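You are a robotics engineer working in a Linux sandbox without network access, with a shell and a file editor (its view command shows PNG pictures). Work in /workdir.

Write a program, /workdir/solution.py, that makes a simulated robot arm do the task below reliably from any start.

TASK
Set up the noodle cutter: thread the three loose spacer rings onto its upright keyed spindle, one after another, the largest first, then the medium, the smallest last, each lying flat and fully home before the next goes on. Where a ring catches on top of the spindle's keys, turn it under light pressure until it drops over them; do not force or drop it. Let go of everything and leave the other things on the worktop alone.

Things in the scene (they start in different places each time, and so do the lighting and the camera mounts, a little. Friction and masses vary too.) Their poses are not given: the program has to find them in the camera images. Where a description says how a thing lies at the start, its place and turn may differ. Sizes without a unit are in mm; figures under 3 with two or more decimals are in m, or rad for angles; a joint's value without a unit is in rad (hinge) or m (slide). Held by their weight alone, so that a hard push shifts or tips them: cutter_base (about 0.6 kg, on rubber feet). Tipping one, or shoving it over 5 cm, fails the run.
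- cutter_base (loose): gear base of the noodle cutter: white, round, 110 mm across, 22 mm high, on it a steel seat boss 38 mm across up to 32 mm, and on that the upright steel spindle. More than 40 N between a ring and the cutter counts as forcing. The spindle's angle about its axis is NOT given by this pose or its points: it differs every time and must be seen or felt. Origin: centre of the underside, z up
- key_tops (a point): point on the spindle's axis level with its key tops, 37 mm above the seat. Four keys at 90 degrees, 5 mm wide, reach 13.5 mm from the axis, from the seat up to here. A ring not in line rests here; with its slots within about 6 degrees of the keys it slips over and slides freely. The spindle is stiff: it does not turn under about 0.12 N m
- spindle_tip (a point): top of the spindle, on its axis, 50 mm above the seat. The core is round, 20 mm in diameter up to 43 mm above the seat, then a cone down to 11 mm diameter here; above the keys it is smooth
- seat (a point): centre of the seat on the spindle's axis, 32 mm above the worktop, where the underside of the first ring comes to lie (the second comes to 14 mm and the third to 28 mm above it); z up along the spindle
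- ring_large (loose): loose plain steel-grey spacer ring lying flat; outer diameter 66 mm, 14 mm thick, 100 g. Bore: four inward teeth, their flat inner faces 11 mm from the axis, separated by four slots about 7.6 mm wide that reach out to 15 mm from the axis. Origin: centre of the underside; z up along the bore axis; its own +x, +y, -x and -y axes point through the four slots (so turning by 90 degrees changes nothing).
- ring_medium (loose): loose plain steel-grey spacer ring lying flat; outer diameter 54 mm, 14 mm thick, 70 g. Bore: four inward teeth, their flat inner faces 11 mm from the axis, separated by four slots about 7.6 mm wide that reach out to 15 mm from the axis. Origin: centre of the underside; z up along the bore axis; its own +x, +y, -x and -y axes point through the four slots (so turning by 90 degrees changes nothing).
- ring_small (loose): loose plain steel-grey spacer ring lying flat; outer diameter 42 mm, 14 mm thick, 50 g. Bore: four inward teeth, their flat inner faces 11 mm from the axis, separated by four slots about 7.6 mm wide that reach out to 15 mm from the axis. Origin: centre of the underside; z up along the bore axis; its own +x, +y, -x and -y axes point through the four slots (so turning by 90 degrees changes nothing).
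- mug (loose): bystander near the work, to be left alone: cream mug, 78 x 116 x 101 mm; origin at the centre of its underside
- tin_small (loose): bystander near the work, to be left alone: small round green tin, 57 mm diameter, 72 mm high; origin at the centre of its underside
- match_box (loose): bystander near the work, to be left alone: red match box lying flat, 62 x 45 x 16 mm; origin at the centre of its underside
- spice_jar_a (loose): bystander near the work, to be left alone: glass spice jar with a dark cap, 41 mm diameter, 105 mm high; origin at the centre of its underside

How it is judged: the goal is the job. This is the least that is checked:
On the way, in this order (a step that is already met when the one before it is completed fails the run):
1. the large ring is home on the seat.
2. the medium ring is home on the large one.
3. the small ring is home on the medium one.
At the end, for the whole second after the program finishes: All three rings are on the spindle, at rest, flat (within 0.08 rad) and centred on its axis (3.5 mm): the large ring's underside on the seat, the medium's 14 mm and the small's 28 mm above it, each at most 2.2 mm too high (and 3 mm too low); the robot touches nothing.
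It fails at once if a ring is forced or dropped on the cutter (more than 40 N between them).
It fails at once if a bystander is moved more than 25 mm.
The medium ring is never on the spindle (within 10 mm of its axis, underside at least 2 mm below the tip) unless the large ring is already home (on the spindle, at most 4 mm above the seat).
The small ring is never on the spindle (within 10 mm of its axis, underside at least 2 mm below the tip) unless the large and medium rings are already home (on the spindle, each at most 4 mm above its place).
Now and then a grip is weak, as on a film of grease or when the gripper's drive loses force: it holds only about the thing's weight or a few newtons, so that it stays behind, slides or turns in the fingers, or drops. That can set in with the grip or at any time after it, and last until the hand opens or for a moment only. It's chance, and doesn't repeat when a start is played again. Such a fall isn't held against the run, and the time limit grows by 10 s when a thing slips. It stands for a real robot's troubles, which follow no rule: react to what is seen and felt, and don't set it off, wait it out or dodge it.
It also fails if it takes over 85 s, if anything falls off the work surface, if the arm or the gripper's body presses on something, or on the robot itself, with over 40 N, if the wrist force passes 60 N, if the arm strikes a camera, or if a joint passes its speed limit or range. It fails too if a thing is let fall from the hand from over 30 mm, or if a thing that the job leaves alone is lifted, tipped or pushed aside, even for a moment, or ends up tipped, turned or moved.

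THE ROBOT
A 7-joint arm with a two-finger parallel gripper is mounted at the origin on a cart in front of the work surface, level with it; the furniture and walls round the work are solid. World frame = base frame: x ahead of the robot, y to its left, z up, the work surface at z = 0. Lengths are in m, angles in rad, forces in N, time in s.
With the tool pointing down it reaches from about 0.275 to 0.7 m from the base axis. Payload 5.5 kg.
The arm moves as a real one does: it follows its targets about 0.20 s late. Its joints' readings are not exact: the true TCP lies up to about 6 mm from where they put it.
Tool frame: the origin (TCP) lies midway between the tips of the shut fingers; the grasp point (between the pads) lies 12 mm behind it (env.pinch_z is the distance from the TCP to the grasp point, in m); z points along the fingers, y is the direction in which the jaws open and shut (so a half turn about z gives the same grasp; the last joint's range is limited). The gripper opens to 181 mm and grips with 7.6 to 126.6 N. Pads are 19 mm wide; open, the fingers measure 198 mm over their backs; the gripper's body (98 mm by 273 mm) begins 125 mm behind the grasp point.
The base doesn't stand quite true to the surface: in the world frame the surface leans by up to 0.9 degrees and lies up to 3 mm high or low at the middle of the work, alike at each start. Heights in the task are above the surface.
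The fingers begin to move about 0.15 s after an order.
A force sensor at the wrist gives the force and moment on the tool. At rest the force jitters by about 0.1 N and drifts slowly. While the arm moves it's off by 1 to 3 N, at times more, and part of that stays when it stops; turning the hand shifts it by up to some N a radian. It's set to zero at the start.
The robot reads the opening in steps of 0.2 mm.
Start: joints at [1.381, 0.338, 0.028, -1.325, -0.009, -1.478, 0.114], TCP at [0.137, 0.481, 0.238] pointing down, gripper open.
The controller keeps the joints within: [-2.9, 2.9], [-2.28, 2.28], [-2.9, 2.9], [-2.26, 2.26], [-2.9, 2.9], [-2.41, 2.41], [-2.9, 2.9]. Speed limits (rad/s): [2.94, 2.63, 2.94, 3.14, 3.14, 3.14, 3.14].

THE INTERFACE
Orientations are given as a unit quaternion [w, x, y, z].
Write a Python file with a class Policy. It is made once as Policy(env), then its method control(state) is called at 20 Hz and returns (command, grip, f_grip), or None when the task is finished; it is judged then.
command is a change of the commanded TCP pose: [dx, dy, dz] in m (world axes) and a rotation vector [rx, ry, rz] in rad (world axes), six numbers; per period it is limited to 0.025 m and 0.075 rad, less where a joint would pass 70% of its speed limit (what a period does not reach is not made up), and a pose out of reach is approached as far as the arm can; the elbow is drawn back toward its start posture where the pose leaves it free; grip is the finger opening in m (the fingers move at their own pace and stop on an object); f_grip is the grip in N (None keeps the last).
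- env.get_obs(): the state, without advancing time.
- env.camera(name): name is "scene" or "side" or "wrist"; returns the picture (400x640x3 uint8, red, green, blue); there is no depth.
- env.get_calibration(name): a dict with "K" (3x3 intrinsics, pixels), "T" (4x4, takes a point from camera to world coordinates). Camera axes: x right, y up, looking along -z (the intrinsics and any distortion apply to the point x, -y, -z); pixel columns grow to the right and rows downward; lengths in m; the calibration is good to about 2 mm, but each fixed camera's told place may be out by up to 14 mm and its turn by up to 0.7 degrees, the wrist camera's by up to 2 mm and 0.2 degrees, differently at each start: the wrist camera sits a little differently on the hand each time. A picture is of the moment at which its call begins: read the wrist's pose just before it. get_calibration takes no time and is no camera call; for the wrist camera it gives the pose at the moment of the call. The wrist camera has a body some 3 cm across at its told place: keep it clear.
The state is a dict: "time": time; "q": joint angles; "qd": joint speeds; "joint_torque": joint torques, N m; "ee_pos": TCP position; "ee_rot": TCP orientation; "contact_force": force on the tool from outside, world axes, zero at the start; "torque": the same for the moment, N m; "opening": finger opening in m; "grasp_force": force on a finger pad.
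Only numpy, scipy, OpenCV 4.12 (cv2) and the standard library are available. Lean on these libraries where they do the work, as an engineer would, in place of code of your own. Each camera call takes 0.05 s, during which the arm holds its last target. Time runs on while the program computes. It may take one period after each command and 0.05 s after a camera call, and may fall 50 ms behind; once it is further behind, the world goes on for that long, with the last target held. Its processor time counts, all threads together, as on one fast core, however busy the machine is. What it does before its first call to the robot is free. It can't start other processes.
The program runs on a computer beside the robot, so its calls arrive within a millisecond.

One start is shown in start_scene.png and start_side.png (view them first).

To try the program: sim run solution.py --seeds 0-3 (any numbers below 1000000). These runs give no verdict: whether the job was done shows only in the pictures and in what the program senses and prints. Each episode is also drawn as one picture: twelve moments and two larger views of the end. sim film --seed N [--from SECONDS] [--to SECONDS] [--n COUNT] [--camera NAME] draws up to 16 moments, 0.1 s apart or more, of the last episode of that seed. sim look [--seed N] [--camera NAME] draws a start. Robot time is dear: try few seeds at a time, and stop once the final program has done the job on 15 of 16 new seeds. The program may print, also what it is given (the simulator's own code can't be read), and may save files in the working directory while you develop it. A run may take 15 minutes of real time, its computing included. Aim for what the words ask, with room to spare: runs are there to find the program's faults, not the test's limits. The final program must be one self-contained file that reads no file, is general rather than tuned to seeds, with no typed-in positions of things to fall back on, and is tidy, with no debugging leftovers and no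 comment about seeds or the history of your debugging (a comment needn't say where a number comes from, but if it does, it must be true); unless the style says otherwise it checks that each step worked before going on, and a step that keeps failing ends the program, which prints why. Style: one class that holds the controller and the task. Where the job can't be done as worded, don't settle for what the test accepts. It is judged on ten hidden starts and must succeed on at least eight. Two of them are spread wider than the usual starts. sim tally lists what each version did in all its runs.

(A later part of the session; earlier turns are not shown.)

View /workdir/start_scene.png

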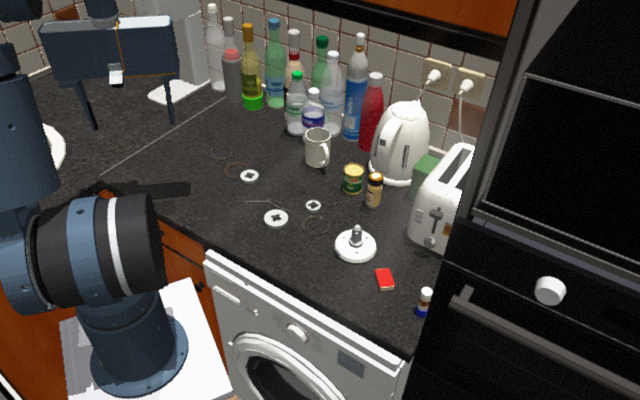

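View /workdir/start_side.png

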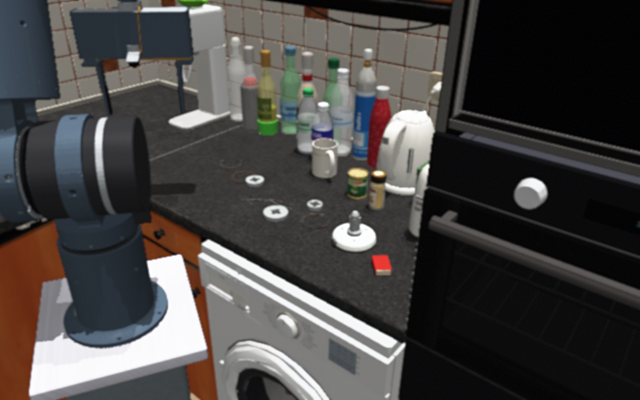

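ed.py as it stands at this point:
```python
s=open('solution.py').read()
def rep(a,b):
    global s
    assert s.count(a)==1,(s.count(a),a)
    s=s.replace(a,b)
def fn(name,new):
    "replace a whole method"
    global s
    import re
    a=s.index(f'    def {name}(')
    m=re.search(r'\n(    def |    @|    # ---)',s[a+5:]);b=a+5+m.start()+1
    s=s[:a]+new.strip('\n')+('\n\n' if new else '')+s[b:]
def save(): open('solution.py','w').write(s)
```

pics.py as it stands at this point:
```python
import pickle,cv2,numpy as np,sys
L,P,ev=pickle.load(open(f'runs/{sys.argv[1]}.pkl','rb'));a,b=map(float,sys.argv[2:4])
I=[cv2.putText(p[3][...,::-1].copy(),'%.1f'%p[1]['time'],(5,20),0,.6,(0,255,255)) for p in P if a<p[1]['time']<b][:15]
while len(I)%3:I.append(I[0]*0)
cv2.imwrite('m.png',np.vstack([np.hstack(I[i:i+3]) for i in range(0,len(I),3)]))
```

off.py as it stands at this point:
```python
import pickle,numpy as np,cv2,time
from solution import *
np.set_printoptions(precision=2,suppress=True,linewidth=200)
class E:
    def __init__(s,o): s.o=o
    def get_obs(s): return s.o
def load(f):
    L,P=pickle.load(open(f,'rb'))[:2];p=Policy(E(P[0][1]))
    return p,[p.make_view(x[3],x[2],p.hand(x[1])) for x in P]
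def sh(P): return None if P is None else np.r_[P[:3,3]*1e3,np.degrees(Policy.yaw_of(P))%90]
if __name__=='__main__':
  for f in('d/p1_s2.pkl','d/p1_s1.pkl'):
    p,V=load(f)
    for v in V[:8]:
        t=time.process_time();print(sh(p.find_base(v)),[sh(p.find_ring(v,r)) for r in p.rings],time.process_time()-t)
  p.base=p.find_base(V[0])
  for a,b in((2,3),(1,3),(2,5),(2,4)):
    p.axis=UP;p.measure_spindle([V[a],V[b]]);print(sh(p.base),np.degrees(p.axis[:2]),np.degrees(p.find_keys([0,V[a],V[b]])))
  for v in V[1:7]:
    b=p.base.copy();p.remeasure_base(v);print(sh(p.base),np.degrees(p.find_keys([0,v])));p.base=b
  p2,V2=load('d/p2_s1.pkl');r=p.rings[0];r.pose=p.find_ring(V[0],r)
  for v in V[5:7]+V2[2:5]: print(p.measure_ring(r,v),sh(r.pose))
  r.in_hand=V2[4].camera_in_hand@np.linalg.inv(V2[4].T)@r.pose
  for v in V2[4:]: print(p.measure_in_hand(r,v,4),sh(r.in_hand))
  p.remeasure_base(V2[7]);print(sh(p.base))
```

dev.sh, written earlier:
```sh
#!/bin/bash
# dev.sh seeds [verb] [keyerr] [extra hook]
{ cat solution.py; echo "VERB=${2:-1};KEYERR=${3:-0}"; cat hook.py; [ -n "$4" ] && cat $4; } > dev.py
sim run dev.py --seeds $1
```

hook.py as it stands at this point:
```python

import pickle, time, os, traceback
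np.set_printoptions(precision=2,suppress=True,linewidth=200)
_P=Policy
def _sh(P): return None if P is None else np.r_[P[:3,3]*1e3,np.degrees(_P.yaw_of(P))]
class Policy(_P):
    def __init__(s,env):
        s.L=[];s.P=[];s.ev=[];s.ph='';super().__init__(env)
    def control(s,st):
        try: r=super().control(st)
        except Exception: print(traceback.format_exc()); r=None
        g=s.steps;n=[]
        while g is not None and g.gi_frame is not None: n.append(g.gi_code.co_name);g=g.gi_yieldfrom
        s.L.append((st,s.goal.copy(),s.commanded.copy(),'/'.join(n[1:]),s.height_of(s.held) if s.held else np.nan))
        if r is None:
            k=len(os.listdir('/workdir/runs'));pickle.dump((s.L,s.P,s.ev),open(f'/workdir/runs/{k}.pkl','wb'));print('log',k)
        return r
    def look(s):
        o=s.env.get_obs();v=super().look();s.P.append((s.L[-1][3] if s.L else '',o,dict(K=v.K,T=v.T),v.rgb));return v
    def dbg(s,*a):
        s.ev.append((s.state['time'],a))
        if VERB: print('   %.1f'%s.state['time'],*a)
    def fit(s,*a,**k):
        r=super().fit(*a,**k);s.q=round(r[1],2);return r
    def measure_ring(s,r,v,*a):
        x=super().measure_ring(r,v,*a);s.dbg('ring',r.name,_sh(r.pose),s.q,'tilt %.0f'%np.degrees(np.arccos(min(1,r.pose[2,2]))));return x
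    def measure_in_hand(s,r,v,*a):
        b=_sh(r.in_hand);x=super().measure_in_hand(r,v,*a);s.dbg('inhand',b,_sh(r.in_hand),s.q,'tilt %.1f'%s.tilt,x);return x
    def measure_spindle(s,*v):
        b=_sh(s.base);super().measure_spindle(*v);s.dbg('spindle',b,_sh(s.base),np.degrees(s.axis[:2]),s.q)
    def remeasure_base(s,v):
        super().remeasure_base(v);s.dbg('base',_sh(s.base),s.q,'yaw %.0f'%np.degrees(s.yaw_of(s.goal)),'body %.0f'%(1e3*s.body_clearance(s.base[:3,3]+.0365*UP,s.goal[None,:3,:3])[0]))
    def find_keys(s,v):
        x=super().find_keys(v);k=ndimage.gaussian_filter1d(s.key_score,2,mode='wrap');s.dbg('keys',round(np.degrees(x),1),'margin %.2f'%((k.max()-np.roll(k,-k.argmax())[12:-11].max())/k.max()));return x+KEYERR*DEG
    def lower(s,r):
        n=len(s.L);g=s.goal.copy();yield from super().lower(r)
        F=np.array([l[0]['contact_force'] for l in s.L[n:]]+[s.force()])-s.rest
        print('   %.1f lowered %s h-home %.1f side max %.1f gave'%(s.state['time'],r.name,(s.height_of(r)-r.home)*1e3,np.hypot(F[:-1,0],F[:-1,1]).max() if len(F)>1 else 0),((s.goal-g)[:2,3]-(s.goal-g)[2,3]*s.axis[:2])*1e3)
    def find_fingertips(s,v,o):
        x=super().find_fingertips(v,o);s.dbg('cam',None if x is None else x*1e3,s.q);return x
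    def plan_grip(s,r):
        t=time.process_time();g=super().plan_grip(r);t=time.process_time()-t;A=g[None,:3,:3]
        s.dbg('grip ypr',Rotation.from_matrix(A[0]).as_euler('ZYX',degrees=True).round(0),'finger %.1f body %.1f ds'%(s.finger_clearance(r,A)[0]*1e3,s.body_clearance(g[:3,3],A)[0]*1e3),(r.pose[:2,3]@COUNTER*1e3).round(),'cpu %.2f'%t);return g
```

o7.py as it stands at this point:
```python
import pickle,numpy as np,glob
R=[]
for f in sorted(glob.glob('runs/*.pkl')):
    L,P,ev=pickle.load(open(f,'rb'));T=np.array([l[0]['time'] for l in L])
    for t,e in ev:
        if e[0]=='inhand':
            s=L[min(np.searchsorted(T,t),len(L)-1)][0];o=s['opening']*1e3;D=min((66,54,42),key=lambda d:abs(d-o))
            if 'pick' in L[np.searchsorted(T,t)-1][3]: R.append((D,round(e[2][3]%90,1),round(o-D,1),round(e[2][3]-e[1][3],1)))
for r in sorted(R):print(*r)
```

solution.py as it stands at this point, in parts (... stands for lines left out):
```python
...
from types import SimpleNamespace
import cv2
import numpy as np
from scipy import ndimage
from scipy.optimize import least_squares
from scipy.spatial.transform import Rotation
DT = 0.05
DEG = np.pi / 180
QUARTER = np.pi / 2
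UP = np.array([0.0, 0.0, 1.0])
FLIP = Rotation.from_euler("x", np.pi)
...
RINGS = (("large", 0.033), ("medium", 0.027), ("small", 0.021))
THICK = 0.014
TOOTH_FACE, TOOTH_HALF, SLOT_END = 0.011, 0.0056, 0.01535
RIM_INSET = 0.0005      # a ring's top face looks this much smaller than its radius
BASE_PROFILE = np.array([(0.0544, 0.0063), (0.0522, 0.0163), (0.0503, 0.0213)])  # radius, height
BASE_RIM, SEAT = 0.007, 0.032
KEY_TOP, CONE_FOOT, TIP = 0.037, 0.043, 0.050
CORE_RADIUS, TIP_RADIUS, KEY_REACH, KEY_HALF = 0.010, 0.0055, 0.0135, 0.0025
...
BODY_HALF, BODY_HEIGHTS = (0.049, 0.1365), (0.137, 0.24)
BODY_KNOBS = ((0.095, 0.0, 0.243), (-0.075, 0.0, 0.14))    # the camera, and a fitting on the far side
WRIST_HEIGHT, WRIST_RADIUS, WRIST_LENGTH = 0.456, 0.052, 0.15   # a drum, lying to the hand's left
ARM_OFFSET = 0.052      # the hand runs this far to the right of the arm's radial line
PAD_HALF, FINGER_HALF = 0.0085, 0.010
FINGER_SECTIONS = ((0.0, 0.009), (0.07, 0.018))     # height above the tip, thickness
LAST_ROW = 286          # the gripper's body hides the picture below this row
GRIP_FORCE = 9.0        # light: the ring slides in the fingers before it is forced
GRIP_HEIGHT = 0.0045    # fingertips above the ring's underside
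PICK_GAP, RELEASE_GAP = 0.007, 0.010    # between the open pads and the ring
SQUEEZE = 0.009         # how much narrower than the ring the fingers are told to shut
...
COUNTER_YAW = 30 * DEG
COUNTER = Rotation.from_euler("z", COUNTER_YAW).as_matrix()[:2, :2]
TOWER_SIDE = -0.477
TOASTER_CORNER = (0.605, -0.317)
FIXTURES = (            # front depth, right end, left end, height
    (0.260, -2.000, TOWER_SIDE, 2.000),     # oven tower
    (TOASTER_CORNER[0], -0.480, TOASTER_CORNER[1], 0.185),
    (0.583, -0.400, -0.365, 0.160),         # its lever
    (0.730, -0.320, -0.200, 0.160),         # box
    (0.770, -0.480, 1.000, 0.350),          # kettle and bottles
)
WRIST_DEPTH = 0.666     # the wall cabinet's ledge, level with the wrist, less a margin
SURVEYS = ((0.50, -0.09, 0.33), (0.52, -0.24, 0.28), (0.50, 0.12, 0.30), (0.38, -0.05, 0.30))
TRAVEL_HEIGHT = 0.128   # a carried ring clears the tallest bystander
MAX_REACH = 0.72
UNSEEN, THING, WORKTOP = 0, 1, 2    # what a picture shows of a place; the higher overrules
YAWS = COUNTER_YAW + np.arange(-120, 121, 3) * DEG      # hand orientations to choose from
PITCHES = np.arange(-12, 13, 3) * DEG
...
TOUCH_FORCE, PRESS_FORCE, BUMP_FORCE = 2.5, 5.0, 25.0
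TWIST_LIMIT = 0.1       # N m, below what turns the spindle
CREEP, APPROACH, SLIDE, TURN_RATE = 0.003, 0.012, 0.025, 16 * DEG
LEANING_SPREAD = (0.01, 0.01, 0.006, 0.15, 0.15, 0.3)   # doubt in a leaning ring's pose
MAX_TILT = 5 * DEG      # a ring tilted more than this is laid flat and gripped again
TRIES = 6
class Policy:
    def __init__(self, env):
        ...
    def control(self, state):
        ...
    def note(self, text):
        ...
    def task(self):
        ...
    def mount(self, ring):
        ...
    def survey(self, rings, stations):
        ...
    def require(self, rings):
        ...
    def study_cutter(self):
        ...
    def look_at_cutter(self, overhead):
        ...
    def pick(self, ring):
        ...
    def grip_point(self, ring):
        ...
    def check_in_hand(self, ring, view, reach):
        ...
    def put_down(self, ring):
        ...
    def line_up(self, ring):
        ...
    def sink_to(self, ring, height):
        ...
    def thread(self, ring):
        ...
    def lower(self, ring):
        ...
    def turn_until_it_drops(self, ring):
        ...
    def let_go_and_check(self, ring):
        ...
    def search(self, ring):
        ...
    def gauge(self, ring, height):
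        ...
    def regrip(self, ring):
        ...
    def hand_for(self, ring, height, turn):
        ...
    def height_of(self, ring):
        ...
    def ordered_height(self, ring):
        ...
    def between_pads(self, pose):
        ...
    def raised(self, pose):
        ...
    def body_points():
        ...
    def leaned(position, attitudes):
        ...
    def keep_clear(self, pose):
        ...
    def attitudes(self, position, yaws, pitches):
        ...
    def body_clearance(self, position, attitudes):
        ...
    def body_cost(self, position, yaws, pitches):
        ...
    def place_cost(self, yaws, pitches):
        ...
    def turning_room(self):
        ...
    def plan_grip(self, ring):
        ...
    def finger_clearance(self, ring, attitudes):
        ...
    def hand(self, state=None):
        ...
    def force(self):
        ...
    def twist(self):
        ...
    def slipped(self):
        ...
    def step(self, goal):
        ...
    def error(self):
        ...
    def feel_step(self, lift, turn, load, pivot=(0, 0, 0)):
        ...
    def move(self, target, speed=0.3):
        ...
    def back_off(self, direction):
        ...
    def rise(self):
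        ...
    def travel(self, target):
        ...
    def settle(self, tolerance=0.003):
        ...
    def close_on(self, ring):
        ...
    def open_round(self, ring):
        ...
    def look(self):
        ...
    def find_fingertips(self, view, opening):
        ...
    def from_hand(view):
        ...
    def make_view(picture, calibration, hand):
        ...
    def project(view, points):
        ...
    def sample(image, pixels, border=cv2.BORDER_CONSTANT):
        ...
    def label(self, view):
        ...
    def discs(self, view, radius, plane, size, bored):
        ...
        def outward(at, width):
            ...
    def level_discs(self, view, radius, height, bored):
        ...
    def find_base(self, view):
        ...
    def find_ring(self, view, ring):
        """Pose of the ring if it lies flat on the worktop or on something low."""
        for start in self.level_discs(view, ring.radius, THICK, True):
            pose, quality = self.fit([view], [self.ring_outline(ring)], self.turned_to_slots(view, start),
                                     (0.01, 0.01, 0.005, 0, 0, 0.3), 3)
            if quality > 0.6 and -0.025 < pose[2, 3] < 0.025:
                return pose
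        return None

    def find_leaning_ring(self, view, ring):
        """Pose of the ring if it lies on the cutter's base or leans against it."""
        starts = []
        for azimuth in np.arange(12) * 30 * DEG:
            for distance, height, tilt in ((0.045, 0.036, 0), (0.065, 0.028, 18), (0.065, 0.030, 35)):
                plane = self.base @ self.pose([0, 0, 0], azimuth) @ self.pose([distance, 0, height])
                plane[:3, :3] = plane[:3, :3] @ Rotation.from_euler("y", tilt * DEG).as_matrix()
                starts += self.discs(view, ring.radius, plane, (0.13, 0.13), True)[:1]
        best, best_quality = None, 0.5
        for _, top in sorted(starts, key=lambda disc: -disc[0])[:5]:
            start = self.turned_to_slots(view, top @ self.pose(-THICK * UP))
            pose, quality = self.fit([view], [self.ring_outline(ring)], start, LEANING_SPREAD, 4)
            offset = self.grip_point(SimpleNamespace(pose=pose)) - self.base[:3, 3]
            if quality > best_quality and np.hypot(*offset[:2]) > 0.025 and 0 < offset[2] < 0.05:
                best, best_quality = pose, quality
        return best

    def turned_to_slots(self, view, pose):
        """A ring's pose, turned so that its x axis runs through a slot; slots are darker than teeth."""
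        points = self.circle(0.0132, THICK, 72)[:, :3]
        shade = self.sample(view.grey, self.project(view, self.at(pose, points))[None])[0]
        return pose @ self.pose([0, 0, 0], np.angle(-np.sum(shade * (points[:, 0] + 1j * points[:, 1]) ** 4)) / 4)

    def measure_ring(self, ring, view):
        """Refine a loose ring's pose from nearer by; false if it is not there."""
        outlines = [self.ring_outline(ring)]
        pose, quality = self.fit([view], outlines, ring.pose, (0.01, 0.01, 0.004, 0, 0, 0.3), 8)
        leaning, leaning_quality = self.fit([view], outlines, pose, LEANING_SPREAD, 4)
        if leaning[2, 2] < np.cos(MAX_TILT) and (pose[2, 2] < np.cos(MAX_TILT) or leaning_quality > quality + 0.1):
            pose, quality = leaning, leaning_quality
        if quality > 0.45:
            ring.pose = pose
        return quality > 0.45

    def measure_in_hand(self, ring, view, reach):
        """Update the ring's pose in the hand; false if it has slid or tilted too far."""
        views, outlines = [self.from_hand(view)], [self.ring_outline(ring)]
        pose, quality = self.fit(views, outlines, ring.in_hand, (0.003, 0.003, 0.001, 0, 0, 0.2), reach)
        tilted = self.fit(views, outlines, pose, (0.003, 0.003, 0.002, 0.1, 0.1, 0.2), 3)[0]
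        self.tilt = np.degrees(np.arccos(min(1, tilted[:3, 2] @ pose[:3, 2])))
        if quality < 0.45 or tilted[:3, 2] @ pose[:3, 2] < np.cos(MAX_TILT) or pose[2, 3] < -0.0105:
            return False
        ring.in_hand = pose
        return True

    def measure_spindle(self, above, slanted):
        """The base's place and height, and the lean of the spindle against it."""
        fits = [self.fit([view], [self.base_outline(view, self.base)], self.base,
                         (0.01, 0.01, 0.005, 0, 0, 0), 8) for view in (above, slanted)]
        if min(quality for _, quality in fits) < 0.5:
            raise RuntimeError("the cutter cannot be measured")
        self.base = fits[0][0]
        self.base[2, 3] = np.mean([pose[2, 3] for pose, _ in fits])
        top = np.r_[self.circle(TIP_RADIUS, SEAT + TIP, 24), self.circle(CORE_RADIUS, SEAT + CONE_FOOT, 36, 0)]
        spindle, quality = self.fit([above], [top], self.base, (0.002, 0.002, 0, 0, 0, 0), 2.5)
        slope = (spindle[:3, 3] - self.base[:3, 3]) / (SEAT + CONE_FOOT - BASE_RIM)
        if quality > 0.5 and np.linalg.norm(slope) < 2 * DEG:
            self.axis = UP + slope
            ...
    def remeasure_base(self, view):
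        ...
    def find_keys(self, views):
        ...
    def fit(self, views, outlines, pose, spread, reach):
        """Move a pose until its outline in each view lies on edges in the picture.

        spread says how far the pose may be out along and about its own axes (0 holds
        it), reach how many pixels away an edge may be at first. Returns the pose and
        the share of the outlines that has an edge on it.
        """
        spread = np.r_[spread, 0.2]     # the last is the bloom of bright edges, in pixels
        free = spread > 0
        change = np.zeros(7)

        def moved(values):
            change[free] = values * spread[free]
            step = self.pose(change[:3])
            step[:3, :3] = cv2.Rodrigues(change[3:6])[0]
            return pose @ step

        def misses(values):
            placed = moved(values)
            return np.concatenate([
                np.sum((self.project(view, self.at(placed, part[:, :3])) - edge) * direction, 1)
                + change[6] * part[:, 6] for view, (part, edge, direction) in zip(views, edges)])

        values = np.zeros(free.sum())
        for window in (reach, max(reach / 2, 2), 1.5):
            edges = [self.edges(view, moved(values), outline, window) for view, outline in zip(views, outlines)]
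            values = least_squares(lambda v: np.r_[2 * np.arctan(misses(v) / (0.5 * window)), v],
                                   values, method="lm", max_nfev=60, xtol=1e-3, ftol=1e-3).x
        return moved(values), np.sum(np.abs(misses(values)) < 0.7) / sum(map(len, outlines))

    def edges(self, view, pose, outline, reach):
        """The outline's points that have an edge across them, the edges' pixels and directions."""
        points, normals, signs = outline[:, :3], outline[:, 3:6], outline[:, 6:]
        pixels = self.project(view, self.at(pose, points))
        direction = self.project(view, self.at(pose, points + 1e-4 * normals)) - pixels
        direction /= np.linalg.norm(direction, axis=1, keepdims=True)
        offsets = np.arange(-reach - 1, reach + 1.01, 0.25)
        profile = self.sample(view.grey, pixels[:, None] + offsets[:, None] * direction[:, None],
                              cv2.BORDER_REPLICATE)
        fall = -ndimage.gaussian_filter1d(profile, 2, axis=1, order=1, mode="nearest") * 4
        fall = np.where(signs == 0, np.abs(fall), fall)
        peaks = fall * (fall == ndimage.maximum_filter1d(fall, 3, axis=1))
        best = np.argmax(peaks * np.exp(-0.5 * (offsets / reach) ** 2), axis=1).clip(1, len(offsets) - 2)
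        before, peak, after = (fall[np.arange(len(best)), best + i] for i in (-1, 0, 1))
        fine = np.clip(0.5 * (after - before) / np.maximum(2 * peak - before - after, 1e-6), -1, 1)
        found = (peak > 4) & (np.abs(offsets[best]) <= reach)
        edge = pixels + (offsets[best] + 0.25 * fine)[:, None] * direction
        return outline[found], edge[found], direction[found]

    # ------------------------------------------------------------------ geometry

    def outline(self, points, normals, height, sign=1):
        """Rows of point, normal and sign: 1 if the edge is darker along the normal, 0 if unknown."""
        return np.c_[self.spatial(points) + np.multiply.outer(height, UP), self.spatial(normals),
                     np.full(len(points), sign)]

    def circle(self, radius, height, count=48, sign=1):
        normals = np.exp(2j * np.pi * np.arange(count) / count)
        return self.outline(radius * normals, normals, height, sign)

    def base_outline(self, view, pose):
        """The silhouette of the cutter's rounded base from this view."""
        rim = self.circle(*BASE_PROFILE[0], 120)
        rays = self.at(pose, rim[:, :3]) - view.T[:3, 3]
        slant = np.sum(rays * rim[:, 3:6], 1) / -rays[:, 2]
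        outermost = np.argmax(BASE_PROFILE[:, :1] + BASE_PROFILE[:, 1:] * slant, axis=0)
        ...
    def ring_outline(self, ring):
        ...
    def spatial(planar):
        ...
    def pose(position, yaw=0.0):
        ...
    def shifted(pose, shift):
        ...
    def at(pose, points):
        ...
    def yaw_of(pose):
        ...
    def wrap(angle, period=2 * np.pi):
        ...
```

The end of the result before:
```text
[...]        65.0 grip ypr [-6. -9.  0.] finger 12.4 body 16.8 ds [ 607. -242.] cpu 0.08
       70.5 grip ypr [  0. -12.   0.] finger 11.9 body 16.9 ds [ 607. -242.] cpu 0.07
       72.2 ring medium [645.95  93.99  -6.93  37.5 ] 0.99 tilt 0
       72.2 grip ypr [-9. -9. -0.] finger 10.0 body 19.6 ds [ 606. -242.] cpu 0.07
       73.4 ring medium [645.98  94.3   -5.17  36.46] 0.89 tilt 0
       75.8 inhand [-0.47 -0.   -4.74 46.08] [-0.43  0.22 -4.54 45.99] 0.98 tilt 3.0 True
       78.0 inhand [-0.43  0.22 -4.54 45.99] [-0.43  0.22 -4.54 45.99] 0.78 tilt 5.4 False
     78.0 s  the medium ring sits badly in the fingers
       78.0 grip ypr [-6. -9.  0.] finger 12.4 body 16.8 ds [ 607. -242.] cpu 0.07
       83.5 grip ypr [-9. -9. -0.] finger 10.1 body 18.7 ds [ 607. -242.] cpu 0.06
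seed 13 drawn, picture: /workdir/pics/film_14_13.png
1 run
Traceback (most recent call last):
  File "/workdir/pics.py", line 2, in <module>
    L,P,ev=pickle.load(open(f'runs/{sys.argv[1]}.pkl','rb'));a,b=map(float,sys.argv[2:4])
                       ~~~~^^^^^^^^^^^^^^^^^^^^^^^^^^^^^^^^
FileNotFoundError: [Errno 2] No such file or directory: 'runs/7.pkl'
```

```bash
cd /workdir; python3 - <<'E'
import ed
from ed import rep,fn
fn('measure_ring','''
    def measure_ring(self, ring, view):
        """Refine a loose ring's pose from nearer by; false if it is not there."""
        pose, quality, _ = self.fit_ring(view, ring, ring.pose, (0.01, 0.01, 0.004, 0, 0, 0.3), 8)
        if quality > 0.45:
            ring.pose = pose
        return quality > 0.45
''')
fn('measure_in_hand','''
    def measure_in_hand(self, ring, view, reach):
        """Update the ring's pose in the hand; false if it has slid or tilted too far."""
        pose, quality, tilted = self.fit_ring(self.from_hand(view), ring, ring.in_hand,
                                              (0.003, 0.003, 0.001, 0, 0, 0.2), reach)
        if tilted or quality < 0.45 or pose[2, 3] < -0.75 * THICK:
            return False
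        ring.in_hand = pose
        return True

    def fit_ring(self, view, ring, start, spread, reach):
        """Fit a ring, changing its tilt only if that clearly fits better. Pose, quality, if tilted."""
        outlines = [self.ring_outline(ring)]
        pose, quality = self.fit([view], outlines, start, spread, reach)
        other, other_quality = self.fit([view], outlines, pose, LEANING_SPREAD, 4)
        if other[:3, 2] @ pose[:3, 2] < np.cos(MAX_TILT) and other_quality > quality + 0.15:
            return other, other_quality, True
        return pose, quality, False
''')
ed.save()
h=open('hook.py').read()
h=h.replace("'tilt %.1f'%s.tilt,x","x").replace("if r is None:\n            k=","if r is None or 84.8<st['time']<84.9:\n            k=")
h+='''    def fit_ring(s,*a):
        x=super().fit_ring(*a);s.q=(round(float(x[1]),2),float(s.q));return x
'''
open('hook.py','w').write(h)
E
(echo "LEAN=dict(large=(.070,.0205,120),small=(.062,.0205,130))"; cat lean.py) > x.py; ./dev.sh 13 1 0 x.py; python3 pics.py 7 12 90
```

View /workdir/m.png

```text
seed 13: stopped at 85.00 s: out of time (85.0 s, 0.29 s of it while the program computed)
  peaks (forces smoothed over 0.04 s; joint_speed as a share of its limit): {'wrist_N': 17.84, 'joint_speed': 0.52}
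  printed:
       1.8 cam [ 1.05 -1.07  1.24] 1.0
       4.5 spindle [480.57  33.79  -3.1    0.  ] [479.28  34.85  -3.67   0.  ] [-0.35  0.55] 0.78
       4.5 keys 37.0 margin 0.34
       4.5 grip ypr [30.  0.  0.] finger 46.7 body 115.7 ds [518. -71.] cpu 0.07
       5.5 ring large [484.48 197.71  -4.73  30.37] (0.94, 0.98) tilt 0
       5.5 grip ypr [30.  0.  0.] finger 47.0 body 115.8 ds [518. -71.] cpu 0.07
       6.6 ring large [484.21 197.81  -5.08  31.03] (0.83, 0.85) tilt 0
       8.9 inhand [-0.29 -0.   -4.94  1.03] [-0.64  0.13 -5.75  0.44] (0.85, 0.88) True
       LEAVE large
       14.9 grip ypr [-45.   0.   0.] finger 15.8 body 164.9 ds [ 431. -131.] cpu 0.06
       16.7 ring large [441.63  99.19   7.52  41.03] (0.55, 0.55) tilt 11
       16.7 grip ypr [-75.   0.   0.] finger 14.7 body 114.0 ds [ 432. -135.] cpu 0.06
       18.3 ring large [441.46  98.32   8.17  28.84] (0.45, 0.48) tilt 11
       20.5 grip ypr [24.  0.  0.] finger 51.7 body 117.3 ds [518. -71.] cpu 0.09
       26.7 grip ypr [30.  0.  0.] finger 50.9 body 117.3 ds [514. -71.] cpu 0.07
       28.1 ring large [480.87 196.09  -5.44  39.16] (0.95, 0.98) tilt 0
       28.1 grip ypr [30.  0.  0.] finger 40.1 body 117.5 ds [514. -71.] cpu 0.06
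       29.2 ring large [480.58 196.31  -5.08  38.95] (0.8, 0.82) tilt 0
       31.5 inhand [-0.17 -0.   -5.1   8.95] [-0.44  0.19 -5.87  8.99] (0.86, 0.9) True
       33.6 inhand [-0.44  0.19 -5.87  8.99] [-0.52  0.21 -6.01  8.85] (0.83, 0.83) True
       33.6 base [479.37  34.67  -3.67   0.  ] 1.0 yaw 28 body 108
       40.2 lowered large h-home -0.8 side max 1.3 gave [ 0.   -0.01]
     42.3 s  the large ring is home
       42.3 grip ypr [-6. -9.  0.] finger 12.6 body 16.8 ds [ 607. -242.] cpu 0.07
       43.7 ring medium [645.93  94.39  -6.4  -43.16] (0.96, 0.95) tilt 0
       43.7 grip ypr [-15.  -6.   0.] finger 14.5 body 18.2 ds [ 607. -241.] cpu 0.06
       45.0 ring medium [646.12  94.79  -4.86 -43.75] (0.83, 0.84) tilt 0
       47.3 inhand [ -0.1   -0.    -3.79 -29.02] [ -0.02   0.22  -3.27 -28.67] (0.83, 0.84) True
       50.1 inhand [ -0.02   0.22  -3.27 -28.67] [ -0.38   0.22  -3.71 -28.6 ] (0.86, 0.85) True
       50.1 base [479.3   35.28  -3.67   0.  ] 1.0 yaw 66 body 67
       56.0 lowered medium h-home -1.4 side max 4.0 gave [ 0.83 -0.2 ]
     58.1 s  the medium ring is home
       58.1 grip ypr [66.  0.  0.] finger 149.2 body 135.6 ds [515. 113.] cpu 0.06
       59.8 ring small [390.05 355.14  -9.46  -8.71] (0.86, 0.88) tilt 0
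       59.8 grip ypr [66.  0.  0.] finger 149.2 body 134.8 ds [515. 113.] cpu 0.08
       60.9 ring small [389.75 354.93  -9.23  -9.54] (0.56, 0.66) tilt 0
       63.2 inhand [  0.35  -0.    -4.79 -75.54] [  0.31   0.22  -3.42 -75.7 ] (0.71, 0.89) True
       LEAVE small
       69.4 grip ypr [-42.   0.   0.] finger 14.1 body 174.7 ds [ 422. -133.] cpu 0.07
       71.1 ring small [430.6   95.27  -8.12 -32.36] (0.75, 0.81) tilt 0
       71.1 grip ypr [-42.   0.   0.] finger 16.6 body 176.1 ds [ 421. -133.] cpu 0.06
       72.3 ring small [430.73  95.79  -7.5  -33.15] (0.55, 0.89) tilt 0
       74.6 inhand [ 0.32 -0.   -4.81  8.84] [-0.08  0.15 -3.48  9.41] (0.85, 0.94) True
       77.2 inhand [-0.08  0.15 -3.48  9.41] [ 0.23  0.24 -2.86  9.24] (0.85, 0.87) True
       77.2 base [480.93  34.96  -3.67   0.  ] 1.0 yaw 28 body 108
       82.8 lowered small h-home -1.1 side max 0.9 gave [ 0.01 -0.01]
     84.8 s  the small ring is home
    log 7
    log 8
seed 13 drawn, picture: /workdir/pics/film_15_13.png
1 run
```

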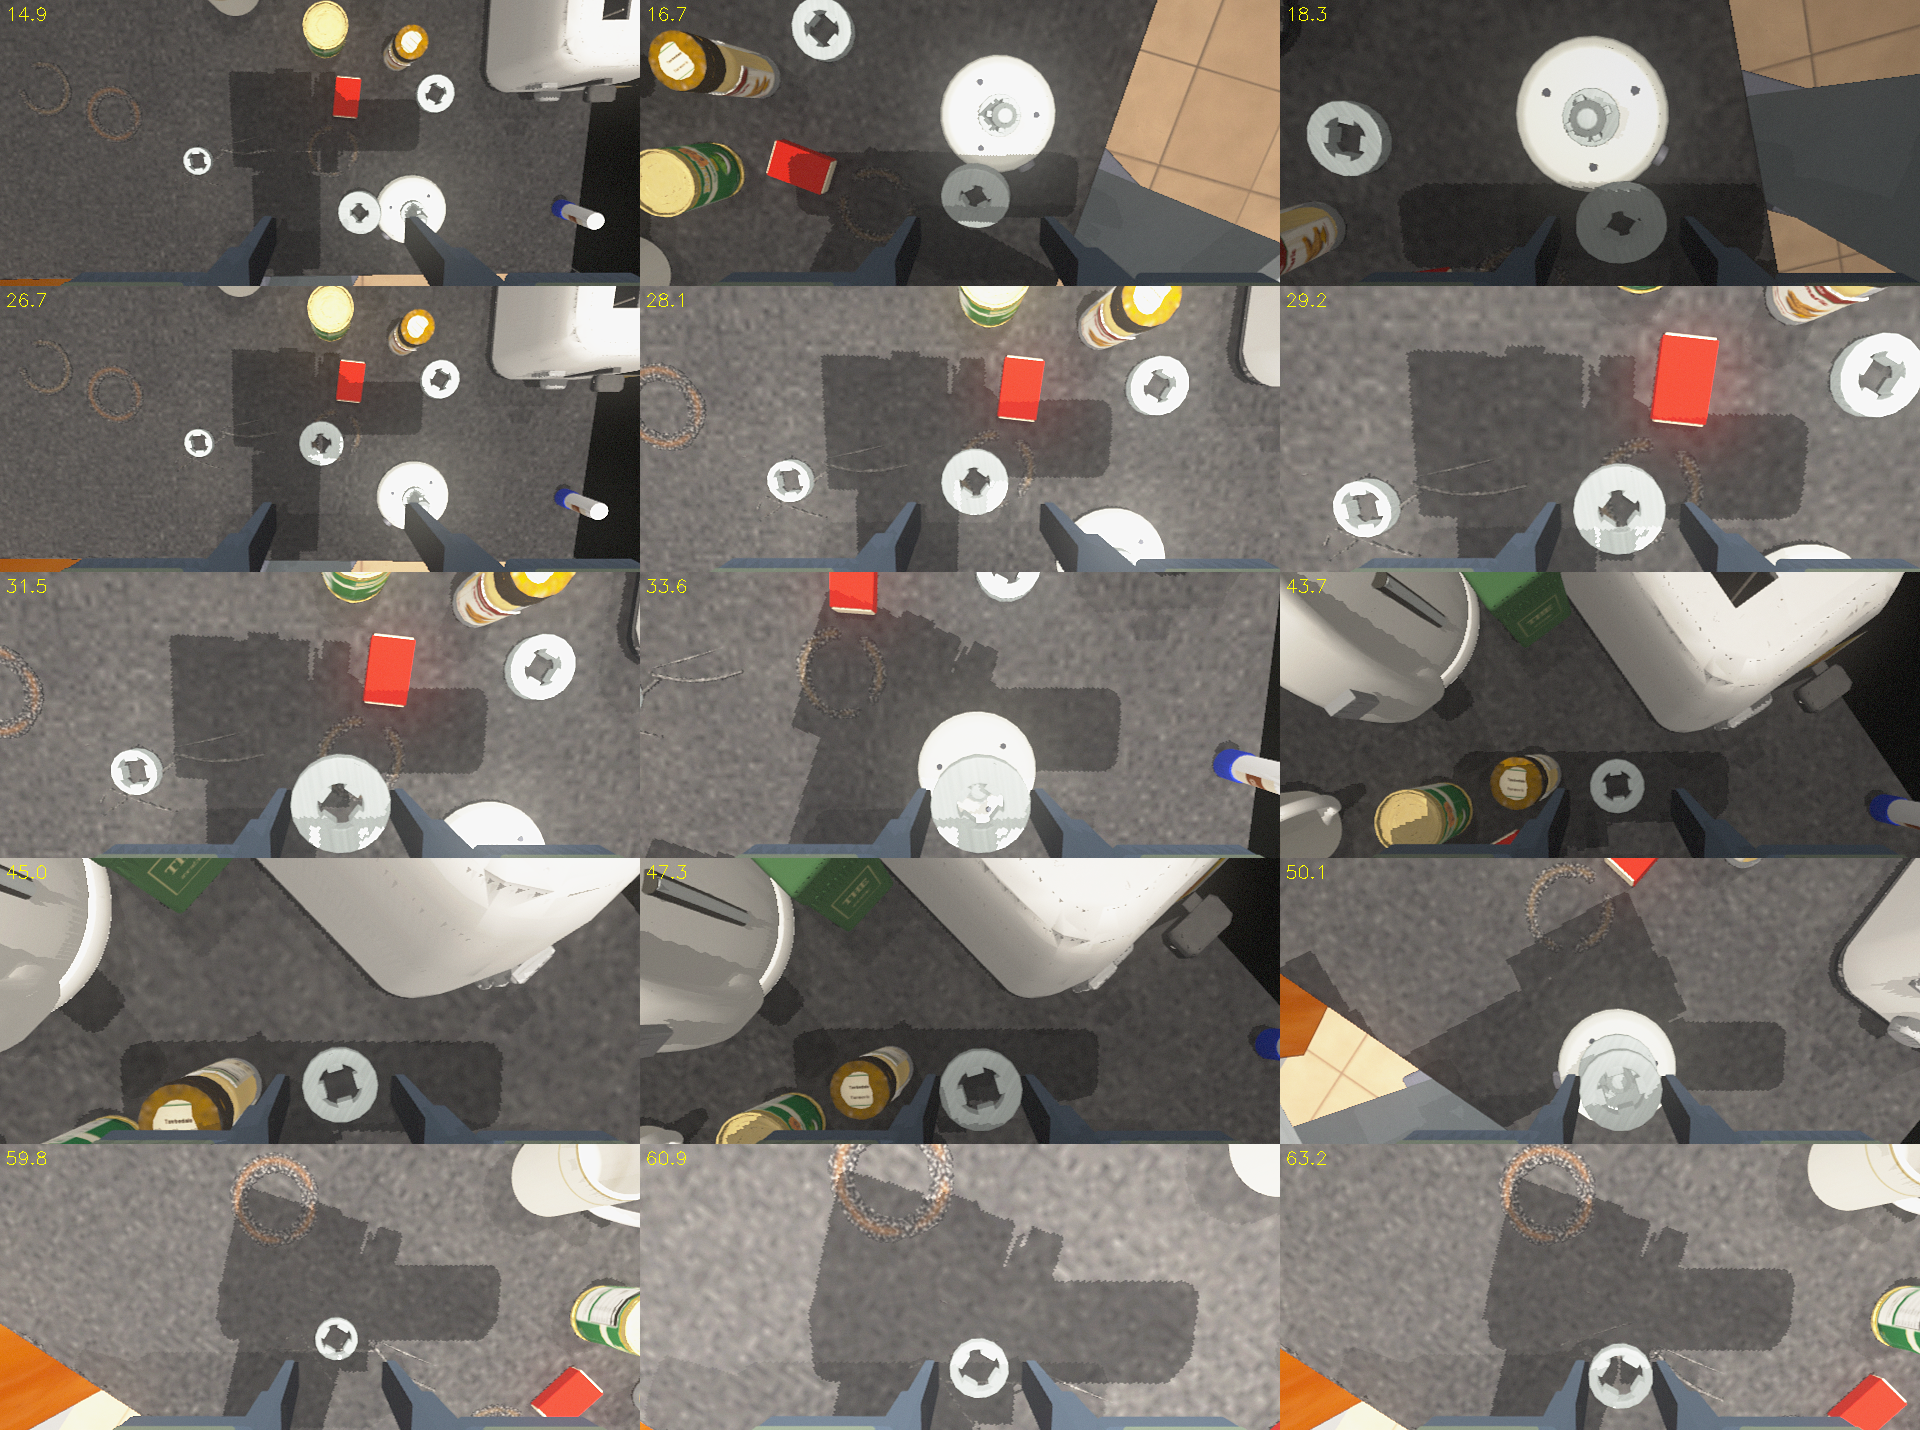

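```bash
cd /workdir; rm runs/8.pkl; cp solution.py old.py; python3 - <<'E'
import ed
from ed import rep,fn
fn('ring_outline','''
    def ring_outline(self, view, ring, pose):
        """The rim and the toothed bore of a ring, with the foot of every wall that the view shows."""
        arc = np.exp(1j * np.array([-14, 0, 14]) * DEG)
        face = TOOTH_FACE + 1j * TOOTH_HALF * np.array([-0.65, -0.2, 0.2, 0.65])
        flanks = np.array([[0.0120], [0.0129]]) + 1j * TOOTH_HALF * np.array([-1, 1])
        diagonal = np.exp(1j * np.pi / 4)
        points = np.r_[SLOT_END * arc, diagonal * face, diagonal * flanks.ravel()]
        normals = np.r_[-arc, -diagonal * np.ones(4), diagonal * np.array([-1j, 1j, -1j, 1j])]
        turns = (1j ** np.arange(4))[:, None]
        top = np.r_[self.circle(ring.radius - RIM_INSET, THICK, 60),
                    self.outline((turns * points).ravel(), (turns * normals).ravel(), THICK)]
        sight = self.at(np.linalg.inv(pose), view.T[:3, 3]) - top[:, :3]
        wall = THICK * view.K[0, 0] * np.sum(sight * top[:, 3:6], 1) / sight[:, 2] ** 2    # pixels
        top[:, 7] = wall < 1.0
        foot = top[wall > 2.5]
        foot[:, 2] = 0.0
        return np.r_[top[(wall < 1.0) | (wall > 2.5)], foot]
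''')
fn('outline','''
    def outline(self, points, normals, height, sign=1):
        """Rows of point, normal, sign and 'alone'.

        sign is 1 if the picture gets darker along the normal and 0 if that is not known;
        alone is 0 if another edge runs close by.
        """
        return np.c_[self.spatial(points) + np.multiply.outer(height, UP), self.spatial(normals),
                     np.full(len(points), sign), np.ones(len(points))]
''')
rep("outline[:, 3:6], outline[:, 6:]","outline[:, 3:6], outline[:, 6:7]")
rep("""        for window in (reach, max(reach / 2, 2), 1.5):
            edges = [self.edges(view, moved(values), outline, window) for view, outline in zip(views, outlines)]
""","""        for window in (reach, max(reach / 2, 2), 1.5):
            edges = [self.edges(view, moved(values), outline[outline[:, 7] >= (window > 1.5)], window)
                     for view, outline in zip(views, outlines)]
""")
rep("""            pose, quality = self.fit([view], [self.ring_outline(ring)], self.turned_to_slots(view, start),
""","""            start = self.turned_to_slots(view, start)
            pose, quality = self.fit([view], [self.ring_outline(view, ring, start)], start,
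""")
rep("[self.ring_outline(ring)], start, LEANING","[self.ring_outline(view, ring, start)], start, LEANING")
rep("outlines = [self.ring_outline(ring)]","outlines = [self.ring_outline(view, ring, start)]")
ed.save()
E
cat > o9.py <<'E'
from off import *
import old,glob,solution
rng=np.random.default_rng(0)
out={}
for f in sorted(glob.glob('runs/*.pkl'))[1:]:
    L,P,ev=pickle.load(open(f,'rb'));p,V=load(f);po=old.Policy(E(P[0][1]));T=np.array([x[1]['time'] for x in P])
    cam=[e[1] for t,e in ev if e[0]=='cam' and e[1] is not None][0]
    for t,e in ev:
        if e[0] not in('ring','inhand'):continue
        i=np.argmin(abs(T-t));v=V[i];H=p.hand(P[i][1]);o=P[i][1]['opening']
        if e[0]=='ring':
            r=[r for r in p.rings if r.name==e[1]][0];S=p.pose(e[2][:3]/1e3,np.radians(e[2][3]));sp=(.01,.01,.004,0,0,.3);re=8;n=.002
        else:
            r=min(p.rings,key=lambda r:abs(2*r.radius-o));S=p.pose(e[2][:3]/1e3,np.radians(e[2][3]))
            S[:3,:3]=Rotation.from_euler('y',np.arcsin(H[2,0])).as_matrix()@S[:3,:3];v=p.from_hand(v);sp=(.003,.003,.001,0,0,.2);re=3 if 'line' in P[i][0] else 6;n=.0005
        res=[]
        for q in(po,p):
            X=[q.fit_ring(v,r,S@p.pose(rng.normal(0,n,3),rng.normal(0,.03)),sp,re) for _ in range(4)]
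            A=np.array([sh(x[0])[:3] for x in X]);res.append((A.mean(0),A.std(0).max(),min(x[1] for x in X),sum(x[2] for x in X)))
        k=e[0]+str(re);out.setdefault(k,[]).append(np.r_[res[1][0]-res[0][0],res[0][1:],res[1][1:]])
        if res[1][1]>.5 or res[1][2]<.6 or res[1][3] or res[0][3]:print(f,round(t,1),k,r.name,out[k][-1])
for k,a in out.items():a=np.array(a);print(k,len(a),'mean',a.mean(0),'\n   sd',a.std(0),'\n   min',a.min(0),'\n   max',a.max(0))
E
python3 o9.py
```

```text
Traceback (most recent call last):
  File "/workdir/o9.py", line 6, in <module>
    L,P,ev=pickle.load(open(f,'rb'));p,V=load(f);po=old.Policy(E(P[0][1]));T=np.array([x[1]['time'] for x in P])
                                         ~~~~^^^
  File "/workdir/off.py", line 8, in load
    L,P=pickle.load(open(f,'rb'))[:2];p=Policy(E(P[0][1]))
                                        ~~~~~~^^^^^^^^^^^^
  File "/workdir/solution.py", line 90, in __init__
    self.camera_place = (np.linalg.inv(self.goal) @ env.get_calibration("wrist")["T"])[:3, 3]
                                                    ^^^^^^^^^^^^^^^^^^^
AttributeError: 'E' object has no attribute 'get_calibration'
```

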